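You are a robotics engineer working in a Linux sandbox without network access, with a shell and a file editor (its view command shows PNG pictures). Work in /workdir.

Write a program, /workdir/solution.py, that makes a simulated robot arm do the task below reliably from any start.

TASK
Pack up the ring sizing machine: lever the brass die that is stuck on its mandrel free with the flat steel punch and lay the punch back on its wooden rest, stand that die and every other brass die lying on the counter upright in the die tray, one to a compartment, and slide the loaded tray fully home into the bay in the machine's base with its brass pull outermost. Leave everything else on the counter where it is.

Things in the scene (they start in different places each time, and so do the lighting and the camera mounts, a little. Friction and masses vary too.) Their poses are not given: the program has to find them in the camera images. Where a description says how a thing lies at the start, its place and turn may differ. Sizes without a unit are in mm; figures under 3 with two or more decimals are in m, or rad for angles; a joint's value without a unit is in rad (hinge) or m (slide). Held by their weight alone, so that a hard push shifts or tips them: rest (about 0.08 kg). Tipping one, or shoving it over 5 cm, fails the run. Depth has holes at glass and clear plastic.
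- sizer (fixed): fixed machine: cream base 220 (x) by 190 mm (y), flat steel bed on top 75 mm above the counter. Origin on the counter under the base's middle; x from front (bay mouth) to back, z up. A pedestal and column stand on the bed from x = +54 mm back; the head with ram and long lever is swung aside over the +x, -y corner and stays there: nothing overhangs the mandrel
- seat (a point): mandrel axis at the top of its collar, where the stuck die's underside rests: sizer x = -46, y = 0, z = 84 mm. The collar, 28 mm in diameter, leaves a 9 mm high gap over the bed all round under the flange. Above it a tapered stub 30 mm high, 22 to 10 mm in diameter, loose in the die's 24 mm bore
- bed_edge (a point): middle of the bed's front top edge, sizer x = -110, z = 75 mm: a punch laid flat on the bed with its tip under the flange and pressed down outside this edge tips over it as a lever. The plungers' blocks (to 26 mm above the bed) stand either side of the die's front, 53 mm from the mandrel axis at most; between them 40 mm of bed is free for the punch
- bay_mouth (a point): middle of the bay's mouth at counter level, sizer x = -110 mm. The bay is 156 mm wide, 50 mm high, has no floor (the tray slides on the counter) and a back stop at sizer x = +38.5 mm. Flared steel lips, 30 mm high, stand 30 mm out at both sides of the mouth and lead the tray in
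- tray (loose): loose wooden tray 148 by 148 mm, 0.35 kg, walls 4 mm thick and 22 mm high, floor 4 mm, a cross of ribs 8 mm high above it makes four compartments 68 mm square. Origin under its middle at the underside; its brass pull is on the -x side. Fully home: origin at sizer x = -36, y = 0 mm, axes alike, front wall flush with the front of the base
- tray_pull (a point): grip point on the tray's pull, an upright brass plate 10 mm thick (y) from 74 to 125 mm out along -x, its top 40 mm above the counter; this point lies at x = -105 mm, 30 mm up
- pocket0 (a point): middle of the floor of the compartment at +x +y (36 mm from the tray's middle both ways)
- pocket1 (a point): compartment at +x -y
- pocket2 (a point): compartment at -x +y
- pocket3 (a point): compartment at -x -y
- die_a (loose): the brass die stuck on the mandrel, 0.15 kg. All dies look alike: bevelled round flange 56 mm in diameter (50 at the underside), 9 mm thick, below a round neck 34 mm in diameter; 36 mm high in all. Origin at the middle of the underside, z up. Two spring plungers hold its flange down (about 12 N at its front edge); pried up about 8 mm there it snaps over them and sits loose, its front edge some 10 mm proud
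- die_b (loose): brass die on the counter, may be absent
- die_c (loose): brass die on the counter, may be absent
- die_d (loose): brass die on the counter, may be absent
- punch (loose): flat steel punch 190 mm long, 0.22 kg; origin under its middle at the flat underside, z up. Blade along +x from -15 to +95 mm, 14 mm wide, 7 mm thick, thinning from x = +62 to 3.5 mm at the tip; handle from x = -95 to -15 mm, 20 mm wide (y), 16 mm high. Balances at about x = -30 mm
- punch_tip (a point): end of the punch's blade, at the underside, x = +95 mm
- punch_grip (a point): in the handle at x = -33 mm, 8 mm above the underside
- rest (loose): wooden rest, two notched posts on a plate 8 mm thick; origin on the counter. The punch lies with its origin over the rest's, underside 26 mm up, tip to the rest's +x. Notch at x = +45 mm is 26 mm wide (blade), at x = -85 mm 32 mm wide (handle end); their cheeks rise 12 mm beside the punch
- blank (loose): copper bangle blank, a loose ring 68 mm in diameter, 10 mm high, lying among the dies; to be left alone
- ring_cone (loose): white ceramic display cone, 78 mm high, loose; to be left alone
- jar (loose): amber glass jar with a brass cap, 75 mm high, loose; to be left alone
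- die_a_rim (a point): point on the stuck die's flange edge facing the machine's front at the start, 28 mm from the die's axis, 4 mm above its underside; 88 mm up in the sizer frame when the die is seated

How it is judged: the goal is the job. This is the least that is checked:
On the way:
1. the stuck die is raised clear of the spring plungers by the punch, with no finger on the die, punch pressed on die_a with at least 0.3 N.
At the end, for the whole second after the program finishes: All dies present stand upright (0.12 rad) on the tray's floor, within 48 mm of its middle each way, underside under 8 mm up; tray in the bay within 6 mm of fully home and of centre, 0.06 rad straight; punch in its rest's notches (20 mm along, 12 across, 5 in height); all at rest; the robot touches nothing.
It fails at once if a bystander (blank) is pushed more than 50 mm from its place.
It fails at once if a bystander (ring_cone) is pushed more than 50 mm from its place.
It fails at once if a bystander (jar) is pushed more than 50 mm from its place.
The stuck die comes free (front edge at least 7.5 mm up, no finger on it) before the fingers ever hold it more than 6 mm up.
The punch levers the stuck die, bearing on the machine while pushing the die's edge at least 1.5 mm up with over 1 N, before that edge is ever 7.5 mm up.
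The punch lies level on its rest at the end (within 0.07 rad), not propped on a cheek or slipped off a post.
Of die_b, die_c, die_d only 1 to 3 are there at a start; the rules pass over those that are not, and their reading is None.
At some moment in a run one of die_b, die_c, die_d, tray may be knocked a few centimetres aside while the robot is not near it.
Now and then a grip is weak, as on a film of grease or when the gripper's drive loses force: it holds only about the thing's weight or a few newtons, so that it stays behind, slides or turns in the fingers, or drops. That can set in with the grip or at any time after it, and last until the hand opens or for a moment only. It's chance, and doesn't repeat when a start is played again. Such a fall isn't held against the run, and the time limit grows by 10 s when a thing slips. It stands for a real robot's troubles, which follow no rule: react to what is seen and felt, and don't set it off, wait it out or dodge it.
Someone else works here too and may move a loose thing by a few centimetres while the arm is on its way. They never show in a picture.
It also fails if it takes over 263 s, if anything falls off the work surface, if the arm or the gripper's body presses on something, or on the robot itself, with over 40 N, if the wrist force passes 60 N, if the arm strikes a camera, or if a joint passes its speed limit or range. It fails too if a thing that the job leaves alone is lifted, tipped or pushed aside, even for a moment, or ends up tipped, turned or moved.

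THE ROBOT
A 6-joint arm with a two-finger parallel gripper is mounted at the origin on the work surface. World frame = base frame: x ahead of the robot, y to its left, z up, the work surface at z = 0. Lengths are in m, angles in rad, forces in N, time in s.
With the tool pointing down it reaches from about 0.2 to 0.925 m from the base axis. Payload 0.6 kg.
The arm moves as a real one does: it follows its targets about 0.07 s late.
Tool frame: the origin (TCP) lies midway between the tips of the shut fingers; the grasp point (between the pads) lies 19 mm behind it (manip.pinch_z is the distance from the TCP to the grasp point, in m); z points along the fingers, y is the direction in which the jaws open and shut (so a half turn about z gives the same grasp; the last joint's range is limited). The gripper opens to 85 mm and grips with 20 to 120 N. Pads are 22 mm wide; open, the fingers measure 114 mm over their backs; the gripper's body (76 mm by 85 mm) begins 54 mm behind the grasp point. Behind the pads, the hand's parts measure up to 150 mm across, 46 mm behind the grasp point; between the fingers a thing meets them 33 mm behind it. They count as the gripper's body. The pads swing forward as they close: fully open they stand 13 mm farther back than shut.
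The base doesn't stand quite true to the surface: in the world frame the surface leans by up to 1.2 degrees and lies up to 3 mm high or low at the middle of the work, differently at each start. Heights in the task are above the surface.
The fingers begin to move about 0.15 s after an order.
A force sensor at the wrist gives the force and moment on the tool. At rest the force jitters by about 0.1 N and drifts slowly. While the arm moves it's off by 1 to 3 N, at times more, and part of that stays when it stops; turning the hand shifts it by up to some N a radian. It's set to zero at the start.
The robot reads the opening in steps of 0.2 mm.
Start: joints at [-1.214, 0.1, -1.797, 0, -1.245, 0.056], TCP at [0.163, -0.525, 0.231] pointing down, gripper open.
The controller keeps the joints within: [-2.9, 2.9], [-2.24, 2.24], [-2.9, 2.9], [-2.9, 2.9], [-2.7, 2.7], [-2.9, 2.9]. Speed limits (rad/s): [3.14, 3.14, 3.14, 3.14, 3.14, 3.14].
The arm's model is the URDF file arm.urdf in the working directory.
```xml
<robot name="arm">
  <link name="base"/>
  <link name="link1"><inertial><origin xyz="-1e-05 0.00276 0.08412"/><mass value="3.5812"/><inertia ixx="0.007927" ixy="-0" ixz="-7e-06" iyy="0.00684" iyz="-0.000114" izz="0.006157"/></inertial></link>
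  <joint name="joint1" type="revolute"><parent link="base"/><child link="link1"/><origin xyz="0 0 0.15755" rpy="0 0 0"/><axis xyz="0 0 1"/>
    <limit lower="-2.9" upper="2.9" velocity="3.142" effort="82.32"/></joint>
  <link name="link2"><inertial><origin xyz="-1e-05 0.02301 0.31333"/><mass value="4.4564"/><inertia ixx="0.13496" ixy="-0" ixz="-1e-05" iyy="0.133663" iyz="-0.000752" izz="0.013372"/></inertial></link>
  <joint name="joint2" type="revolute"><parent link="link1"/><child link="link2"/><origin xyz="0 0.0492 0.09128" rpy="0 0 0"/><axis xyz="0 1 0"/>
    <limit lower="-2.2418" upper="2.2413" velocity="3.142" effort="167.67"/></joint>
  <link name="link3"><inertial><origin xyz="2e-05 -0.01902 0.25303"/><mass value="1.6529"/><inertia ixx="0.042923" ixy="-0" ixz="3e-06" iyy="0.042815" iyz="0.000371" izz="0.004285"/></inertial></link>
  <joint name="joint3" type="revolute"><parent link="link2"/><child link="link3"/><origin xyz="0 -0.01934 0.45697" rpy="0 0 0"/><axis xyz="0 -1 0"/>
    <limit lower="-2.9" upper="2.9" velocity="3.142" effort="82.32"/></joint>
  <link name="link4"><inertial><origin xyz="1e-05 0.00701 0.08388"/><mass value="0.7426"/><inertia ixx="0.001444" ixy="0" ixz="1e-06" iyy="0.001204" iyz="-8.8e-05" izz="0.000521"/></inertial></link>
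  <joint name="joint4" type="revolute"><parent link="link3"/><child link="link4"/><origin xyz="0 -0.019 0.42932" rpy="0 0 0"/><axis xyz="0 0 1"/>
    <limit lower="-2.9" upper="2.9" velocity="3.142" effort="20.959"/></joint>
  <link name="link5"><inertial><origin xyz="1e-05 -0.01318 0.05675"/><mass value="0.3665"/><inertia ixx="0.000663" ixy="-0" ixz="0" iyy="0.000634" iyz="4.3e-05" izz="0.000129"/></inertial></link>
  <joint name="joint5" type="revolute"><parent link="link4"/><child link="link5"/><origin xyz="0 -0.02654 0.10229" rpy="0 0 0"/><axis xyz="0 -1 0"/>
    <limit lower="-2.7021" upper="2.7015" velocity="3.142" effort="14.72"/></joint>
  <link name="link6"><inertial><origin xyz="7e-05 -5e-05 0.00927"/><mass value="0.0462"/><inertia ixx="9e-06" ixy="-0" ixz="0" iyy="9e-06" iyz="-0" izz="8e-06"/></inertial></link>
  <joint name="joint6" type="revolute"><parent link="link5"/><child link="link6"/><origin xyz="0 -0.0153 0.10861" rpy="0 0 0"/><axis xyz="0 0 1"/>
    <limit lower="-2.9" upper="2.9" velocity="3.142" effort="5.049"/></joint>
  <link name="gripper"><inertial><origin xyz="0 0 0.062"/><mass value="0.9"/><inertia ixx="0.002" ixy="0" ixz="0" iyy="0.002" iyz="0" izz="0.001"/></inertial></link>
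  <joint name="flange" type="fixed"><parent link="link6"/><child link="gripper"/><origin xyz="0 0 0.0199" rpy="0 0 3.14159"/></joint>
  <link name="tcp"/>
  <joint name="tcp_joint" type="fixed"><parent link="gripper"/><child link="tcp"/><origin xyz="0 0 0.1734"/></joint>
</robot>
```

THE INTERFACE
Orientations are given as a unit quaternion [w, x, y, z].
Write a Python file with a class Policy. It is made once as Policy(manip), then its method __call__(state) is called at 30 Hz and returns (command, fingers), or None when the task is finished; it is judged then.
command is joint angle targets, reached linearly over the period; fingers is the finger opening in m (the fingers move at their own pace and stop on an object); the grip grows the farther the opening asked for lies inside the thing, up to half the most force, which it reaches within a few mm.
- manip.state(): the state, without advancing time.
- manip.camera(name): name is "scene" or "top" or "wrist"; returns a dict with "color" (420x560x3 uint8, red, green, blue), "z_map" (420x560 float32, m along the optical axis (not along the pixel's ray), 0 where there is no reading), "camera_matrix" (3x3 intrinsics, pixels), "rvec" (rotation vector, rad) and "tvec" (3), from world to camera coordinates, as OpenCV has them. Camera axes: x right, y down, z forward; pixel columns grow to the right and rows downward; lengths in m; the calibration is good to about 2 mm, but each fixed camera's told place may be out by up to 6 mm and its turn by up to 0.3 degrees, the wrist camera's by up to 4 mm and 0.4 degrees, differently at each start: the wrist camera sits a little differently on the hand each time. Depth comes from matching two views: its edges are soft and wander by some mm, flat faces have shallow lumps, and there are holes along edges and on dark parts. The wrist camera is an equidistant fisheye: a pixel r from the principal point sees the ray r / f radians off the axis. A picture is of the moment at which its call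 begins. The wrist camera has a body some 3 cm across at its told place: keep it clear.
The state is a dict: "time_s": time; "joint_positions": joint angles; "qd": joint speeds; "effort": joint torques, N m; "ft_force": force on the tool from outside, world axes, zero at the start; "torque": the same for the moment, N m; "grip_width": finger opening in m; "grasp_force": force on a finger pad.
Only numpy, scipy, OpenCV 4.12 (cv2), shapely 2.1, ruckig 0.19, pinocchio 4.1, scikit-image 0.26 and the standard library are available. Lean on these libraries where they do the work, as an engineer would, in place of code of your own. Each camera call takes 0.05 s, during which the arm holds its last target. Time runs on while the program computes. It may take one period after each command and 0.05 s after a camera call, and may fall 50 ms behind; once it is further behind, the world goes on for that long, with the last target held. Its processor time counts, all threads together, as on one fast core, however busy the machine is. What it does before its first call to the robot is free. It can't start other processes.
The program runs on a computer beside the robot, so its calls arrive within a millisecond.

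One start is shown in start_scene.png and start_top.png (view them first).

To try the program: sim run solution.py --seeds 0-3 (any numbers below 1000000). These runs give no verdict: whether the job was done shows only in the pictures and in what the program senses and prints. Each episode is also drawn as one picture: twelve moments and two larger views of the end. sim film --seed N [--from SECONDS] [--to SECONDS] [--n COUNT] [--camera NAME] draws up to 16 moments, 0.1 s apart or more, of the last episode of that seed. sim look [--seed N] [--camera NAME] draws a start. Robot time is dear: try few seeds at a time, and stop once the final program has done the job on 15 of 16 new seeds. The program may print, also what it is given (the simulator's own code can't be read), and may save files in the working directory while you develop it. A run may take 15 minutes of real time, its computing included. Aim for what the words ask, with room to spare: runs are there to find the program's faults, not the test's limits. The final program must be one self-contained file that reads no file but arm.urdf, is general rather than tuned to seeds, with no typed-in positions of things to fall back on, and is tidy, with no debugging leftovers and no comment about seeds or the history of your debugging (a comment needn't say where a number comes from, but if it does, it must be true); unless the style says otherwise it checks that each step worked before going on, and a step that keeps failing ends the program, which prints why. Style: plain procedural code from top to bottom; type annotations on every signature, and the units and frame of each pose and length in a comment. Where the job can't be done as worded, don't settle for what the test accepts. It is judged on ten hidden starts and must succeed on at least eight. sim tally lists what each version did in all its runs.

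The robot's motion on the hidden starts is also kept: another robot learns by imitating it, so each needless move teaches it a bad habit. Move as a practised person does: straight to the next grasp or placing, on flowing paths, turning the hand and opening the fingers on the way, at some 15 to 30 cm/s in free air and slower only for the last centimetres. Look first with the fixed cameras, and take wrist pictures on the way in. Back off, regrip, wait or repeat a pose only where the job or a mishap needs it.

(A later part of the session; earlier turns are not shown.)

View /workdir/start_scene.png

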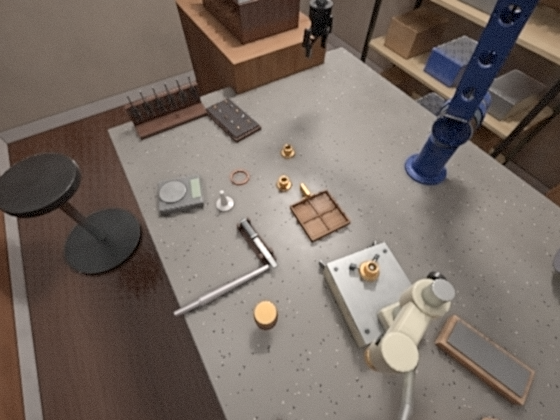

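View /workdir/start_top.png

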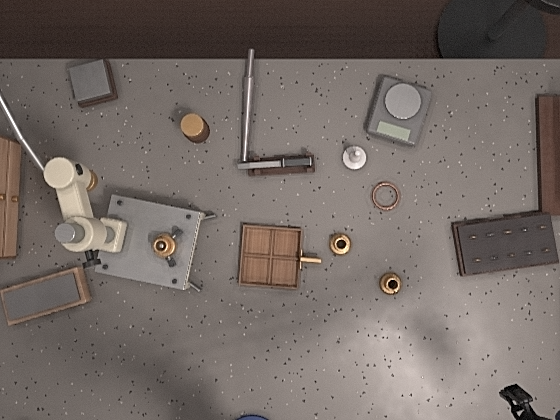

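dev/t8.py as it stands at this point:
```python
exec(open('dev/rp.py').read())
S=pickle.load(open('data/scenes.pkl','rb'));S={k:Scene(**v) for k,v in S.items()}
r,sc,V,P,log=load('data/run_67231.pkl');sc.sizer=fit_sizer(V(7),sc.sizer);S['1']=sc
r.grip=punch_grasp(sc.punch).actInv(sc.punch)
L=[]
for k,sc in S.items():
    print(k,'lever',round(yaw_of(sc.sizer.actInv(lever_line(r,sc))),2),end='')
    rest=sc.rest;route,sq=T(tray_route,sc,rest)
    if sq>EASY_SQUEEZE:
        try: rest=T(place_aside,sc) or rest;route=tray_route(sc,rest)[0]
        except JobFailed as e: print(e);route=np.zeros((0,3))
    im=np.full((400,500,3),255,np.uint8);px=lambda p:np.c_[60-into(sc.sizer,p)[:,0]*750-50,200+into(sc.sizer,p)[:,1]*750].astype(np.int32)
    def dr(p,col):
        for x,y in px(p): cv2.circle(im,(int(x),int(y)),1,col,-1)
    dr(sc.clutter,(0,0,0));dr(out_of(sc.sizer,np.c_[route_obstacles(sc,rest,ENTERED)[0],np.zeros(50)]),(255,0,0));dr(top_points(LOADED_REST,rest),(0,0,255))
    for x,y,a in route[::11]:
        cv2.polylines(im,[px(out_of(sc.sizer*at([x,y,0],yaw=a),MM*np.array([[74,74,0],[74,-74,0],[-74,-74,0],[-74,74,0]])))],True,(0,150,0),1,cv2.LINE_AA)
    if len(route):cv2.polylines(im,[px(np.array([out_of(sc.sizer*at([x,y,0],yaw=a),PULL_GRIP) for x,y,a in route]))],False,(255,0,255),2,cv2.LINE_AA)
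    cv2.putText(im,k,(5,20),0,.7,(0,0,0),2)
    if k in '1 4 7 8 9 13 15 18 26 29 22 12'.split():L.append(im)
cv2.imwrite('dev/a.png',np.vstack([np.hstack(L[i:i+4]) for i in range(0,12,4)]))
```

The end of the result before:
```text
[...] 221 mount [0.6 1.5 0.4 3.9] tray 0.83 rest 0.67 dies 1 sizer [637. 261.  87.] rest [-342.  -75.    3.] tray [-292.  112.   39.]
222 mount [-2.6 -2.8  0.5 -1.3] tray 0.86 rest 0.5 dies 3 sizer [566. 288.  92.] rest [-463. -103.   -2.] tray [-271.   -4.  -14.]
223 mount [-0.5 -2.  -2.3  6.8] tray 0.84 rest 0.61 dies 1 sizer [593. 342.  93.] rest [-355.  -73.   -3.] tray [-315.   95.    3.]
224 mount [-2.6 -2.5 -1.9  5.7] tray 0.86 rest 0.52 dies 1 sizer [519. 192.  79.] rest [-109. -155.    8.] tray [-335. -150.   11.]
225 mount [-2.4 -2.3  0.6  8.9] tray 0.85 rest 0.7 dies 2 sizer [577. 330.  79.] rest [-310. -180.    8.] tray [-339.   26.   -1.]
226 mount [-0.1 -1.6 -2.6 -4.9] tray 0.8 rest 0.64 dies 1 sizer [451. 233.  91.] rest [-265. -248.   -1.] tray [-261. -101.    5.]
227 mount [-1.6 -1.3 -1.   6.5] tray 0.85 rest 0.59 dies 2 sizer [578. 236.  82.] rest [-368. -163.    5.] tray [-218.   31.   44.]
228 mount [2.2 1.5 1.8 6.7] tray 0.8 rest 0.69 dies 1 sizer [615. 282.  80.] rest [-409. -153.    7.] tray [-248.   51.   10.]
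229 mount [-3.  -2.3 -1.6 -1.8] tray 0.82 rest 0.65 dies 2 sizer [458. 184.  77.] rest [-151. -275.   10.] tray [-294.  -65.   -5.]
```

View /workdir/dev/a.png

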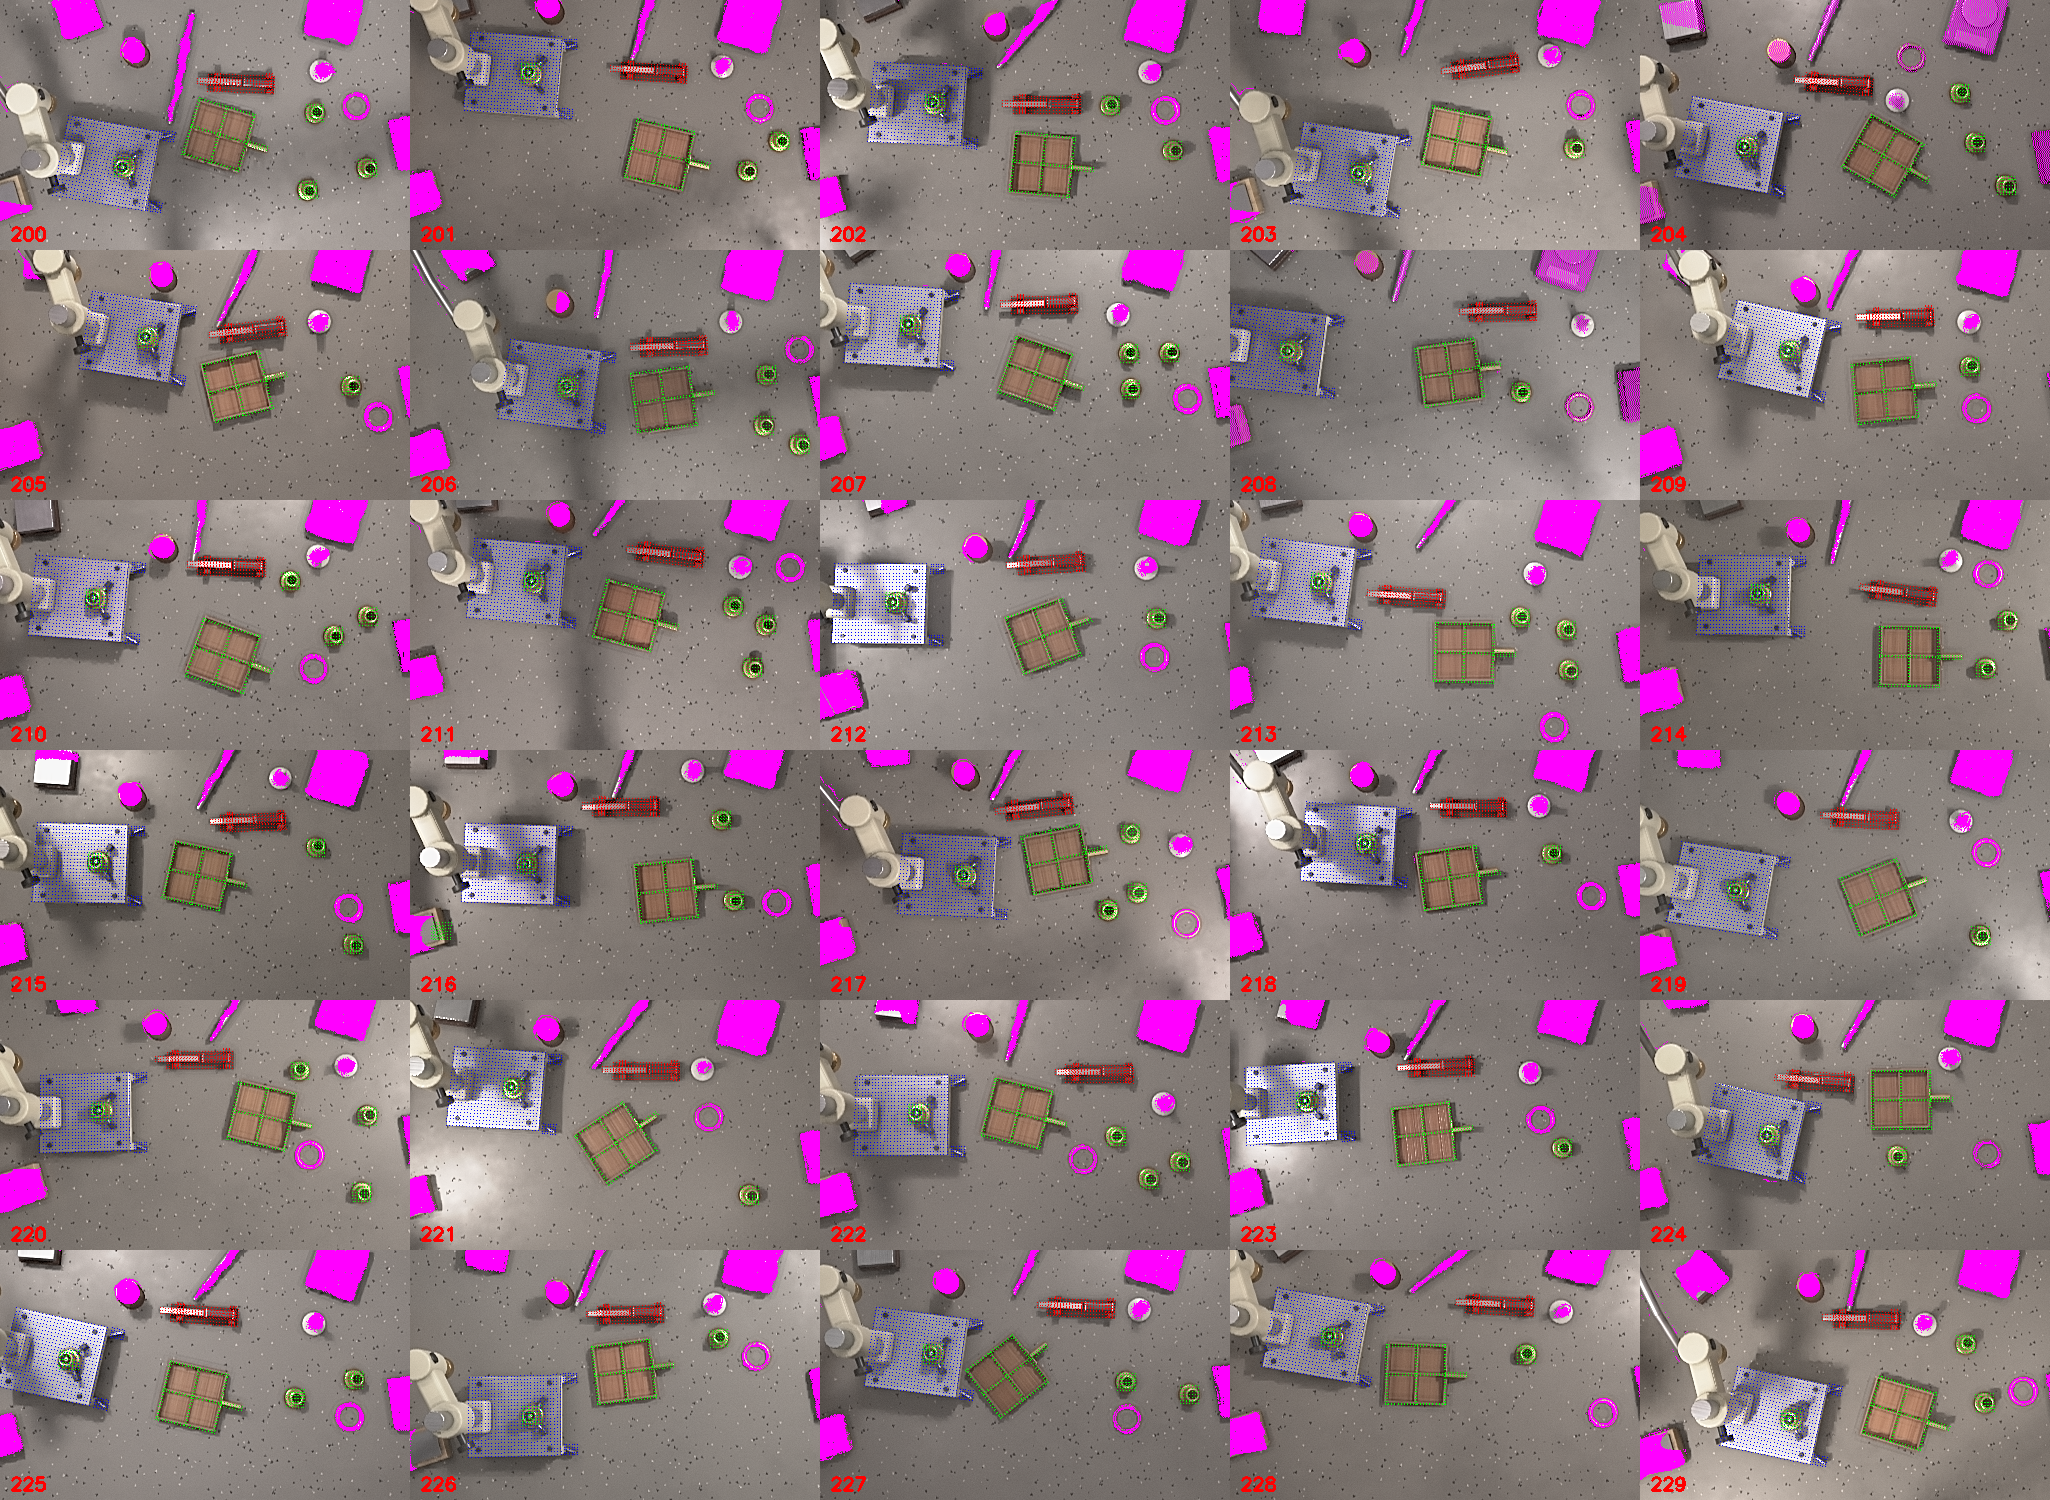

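```bash
cd /workdir && sed "s/scenes.pkl/scenes2.pkl/; /run_67231/s/;sc.sizer=.*//; s/'1 4 7 8 9 13 15 18 26 29 22 12'/'200 201 202 205 207 213 214 221 223 224 227 210'/" dev/t8.py > dev/t8b.py; python dev/t8b.py | grep -v "^ " | cut -c1-150 | grep -v tray_route
```

View /workdir/dev/a.png

```text
2.22045e-16          -1           0

200 lever 0.0     route [-0.2501 -0.1144 -0.1196] sides 0.0034 loose 0.0233 squeeze 0.0
201 lever 0.0     route [-0.3645  0.177  -0.1694] sides -0.0025 loose -0.0039 squeeze 0.0109
the tray's way to the bay is blocked, and setting the punch's rest aside by up to 43 mm would not clear it
202 lever -0.16     route [-0.305   0.1292 -0.0547] sides -0.0217 loose -0.0185 squeeze 0.0447
place_aside 1580ms
203 lever 0.0     route [-0.2527 -0.1053 -0.0449] sides 0.0035 loose 1.0 squeeze 0.0
204 lever 0.0     route [-0.3596 -0.0395 -0.3391] sides 0.0034 loose 0.0425 squeeze 0.0
205 lever 0.0     route [-0.2731  0.0834  0.374 ] sides -0.0115 loose -0.012 squeeze 0.028
place_aside 508ms
206 lever 0.0     route [-0.2745 -0.0035  0.2593] sides 0.0038 loose 0.0282 squeeze 0.0
207 lever 0.0     route [-0.3451  0.0951 -0.2542] sides 0.0012 loose 0.0028 squeeze 0.0006
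208 lever 0.0     route [-0.414   0.0057  0.294 ] sides 0.0038 loose -0.0001 squeeze 0.0
209 lever 0.0     route [-0.2813  0.0412  0.3393] sides 0.0035 loose 0.0306 squeeze 0.0
210 lever 0.0     route [-0.3493  0.1156 -0.2296] sides 0.0033 loose 0.012 squeeze 0.0
211 lever 0.0     route [-0.2707  0.0571 -0.1594] sides 0.0037 loose 0.0128 squeeze 0.0
212 lever 0.0     route [-0.3897  0.0773  0.3242] sides 0.0033 loose 0.0137 squeeze 0.0
213 lever 0.24     route [-0.4029  0.1288  0.0745] sides -0.0368 loose -0.0448 squeeze 0.0861
the tray's way to the bay is blocked, and setting the punch's rest aside by up to 43 mm would not clear it
214 lever 0.0     route [-0.402   0.1505 -0.02  ] sides -0.0046 loose -0.0071 squeeze 0.0162
place_aside 755ms
215 lever 0.0     route [-0.2792  0.0202 -0.1994] sides 0.0039 loose 0.0376 squeeze 0.0
216 lever 0.0     route [-0.385   0.055   0.1247] sides 0.0034 loose 1.0 squeeze 0.0
217 lever 0.0     route [-0.257  -0.0525  0.2594] sides 0.0036 loose 0.0308 squeeze 0.0
218 lever 0.0     route [-0.2497  0.0694  0.1647] sides -0.0215 loose -0.0376 squeeze 0.0636
the tray's way to the bay is blocked, and setting the punch's rest aside by up to 43 mm would not clear it
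219 lever 0.0     route [-0.37   -0.0384  0.4887] sides 0.0039 loose 1.0 squeeze 0.0
220 lever 0.0     route [-0.4318  0.018  -0.2294] sides 0.0039 loose 0.0205 squeeze 0.0
221 lever 0.0     route [-0.2918  0.1121  0.6783] sides 0.0026 loose 0.0017 squeeze 0.0013
222 lever 0.0     route [-0.2708 -0.0041 -0.2394] sides 0.0037 loose 0.0404 squeeze 0.0
223 lever 0.0     route [-0.3152  0.0949  0.0447] sides 0.0034 loose 0.0017 squeeze 0.0013
224 lever 0.0     route [-0.3354 -0.1503  0.1945] sides 0.0033 loose 0.0115 squeeze 0.0
225 lever 0.0     route [-0.3389  0.0259 -0.0249] sides 0.0038 loose 1.0 squeeze 0.0
226 lever 0.0     route [-0.2606 -0.1007  0.0947] sides 0.0034 loose 0.044 squeeze 0.0
227 lever 0.0     route [-0.218   0.0307  0.7629] sides 0.0034 loose 1.0 squeeze 0.0
228 lever 0.0     route [-0.2475  0.0513  0.1745] sides 0.0034 loose 1.0 squeeze 0.0
229 lever 0.0     route [-0.2942 -0.0645 -0.0896] sides 0.0035 loose 1.0 squeeze 0.0
```

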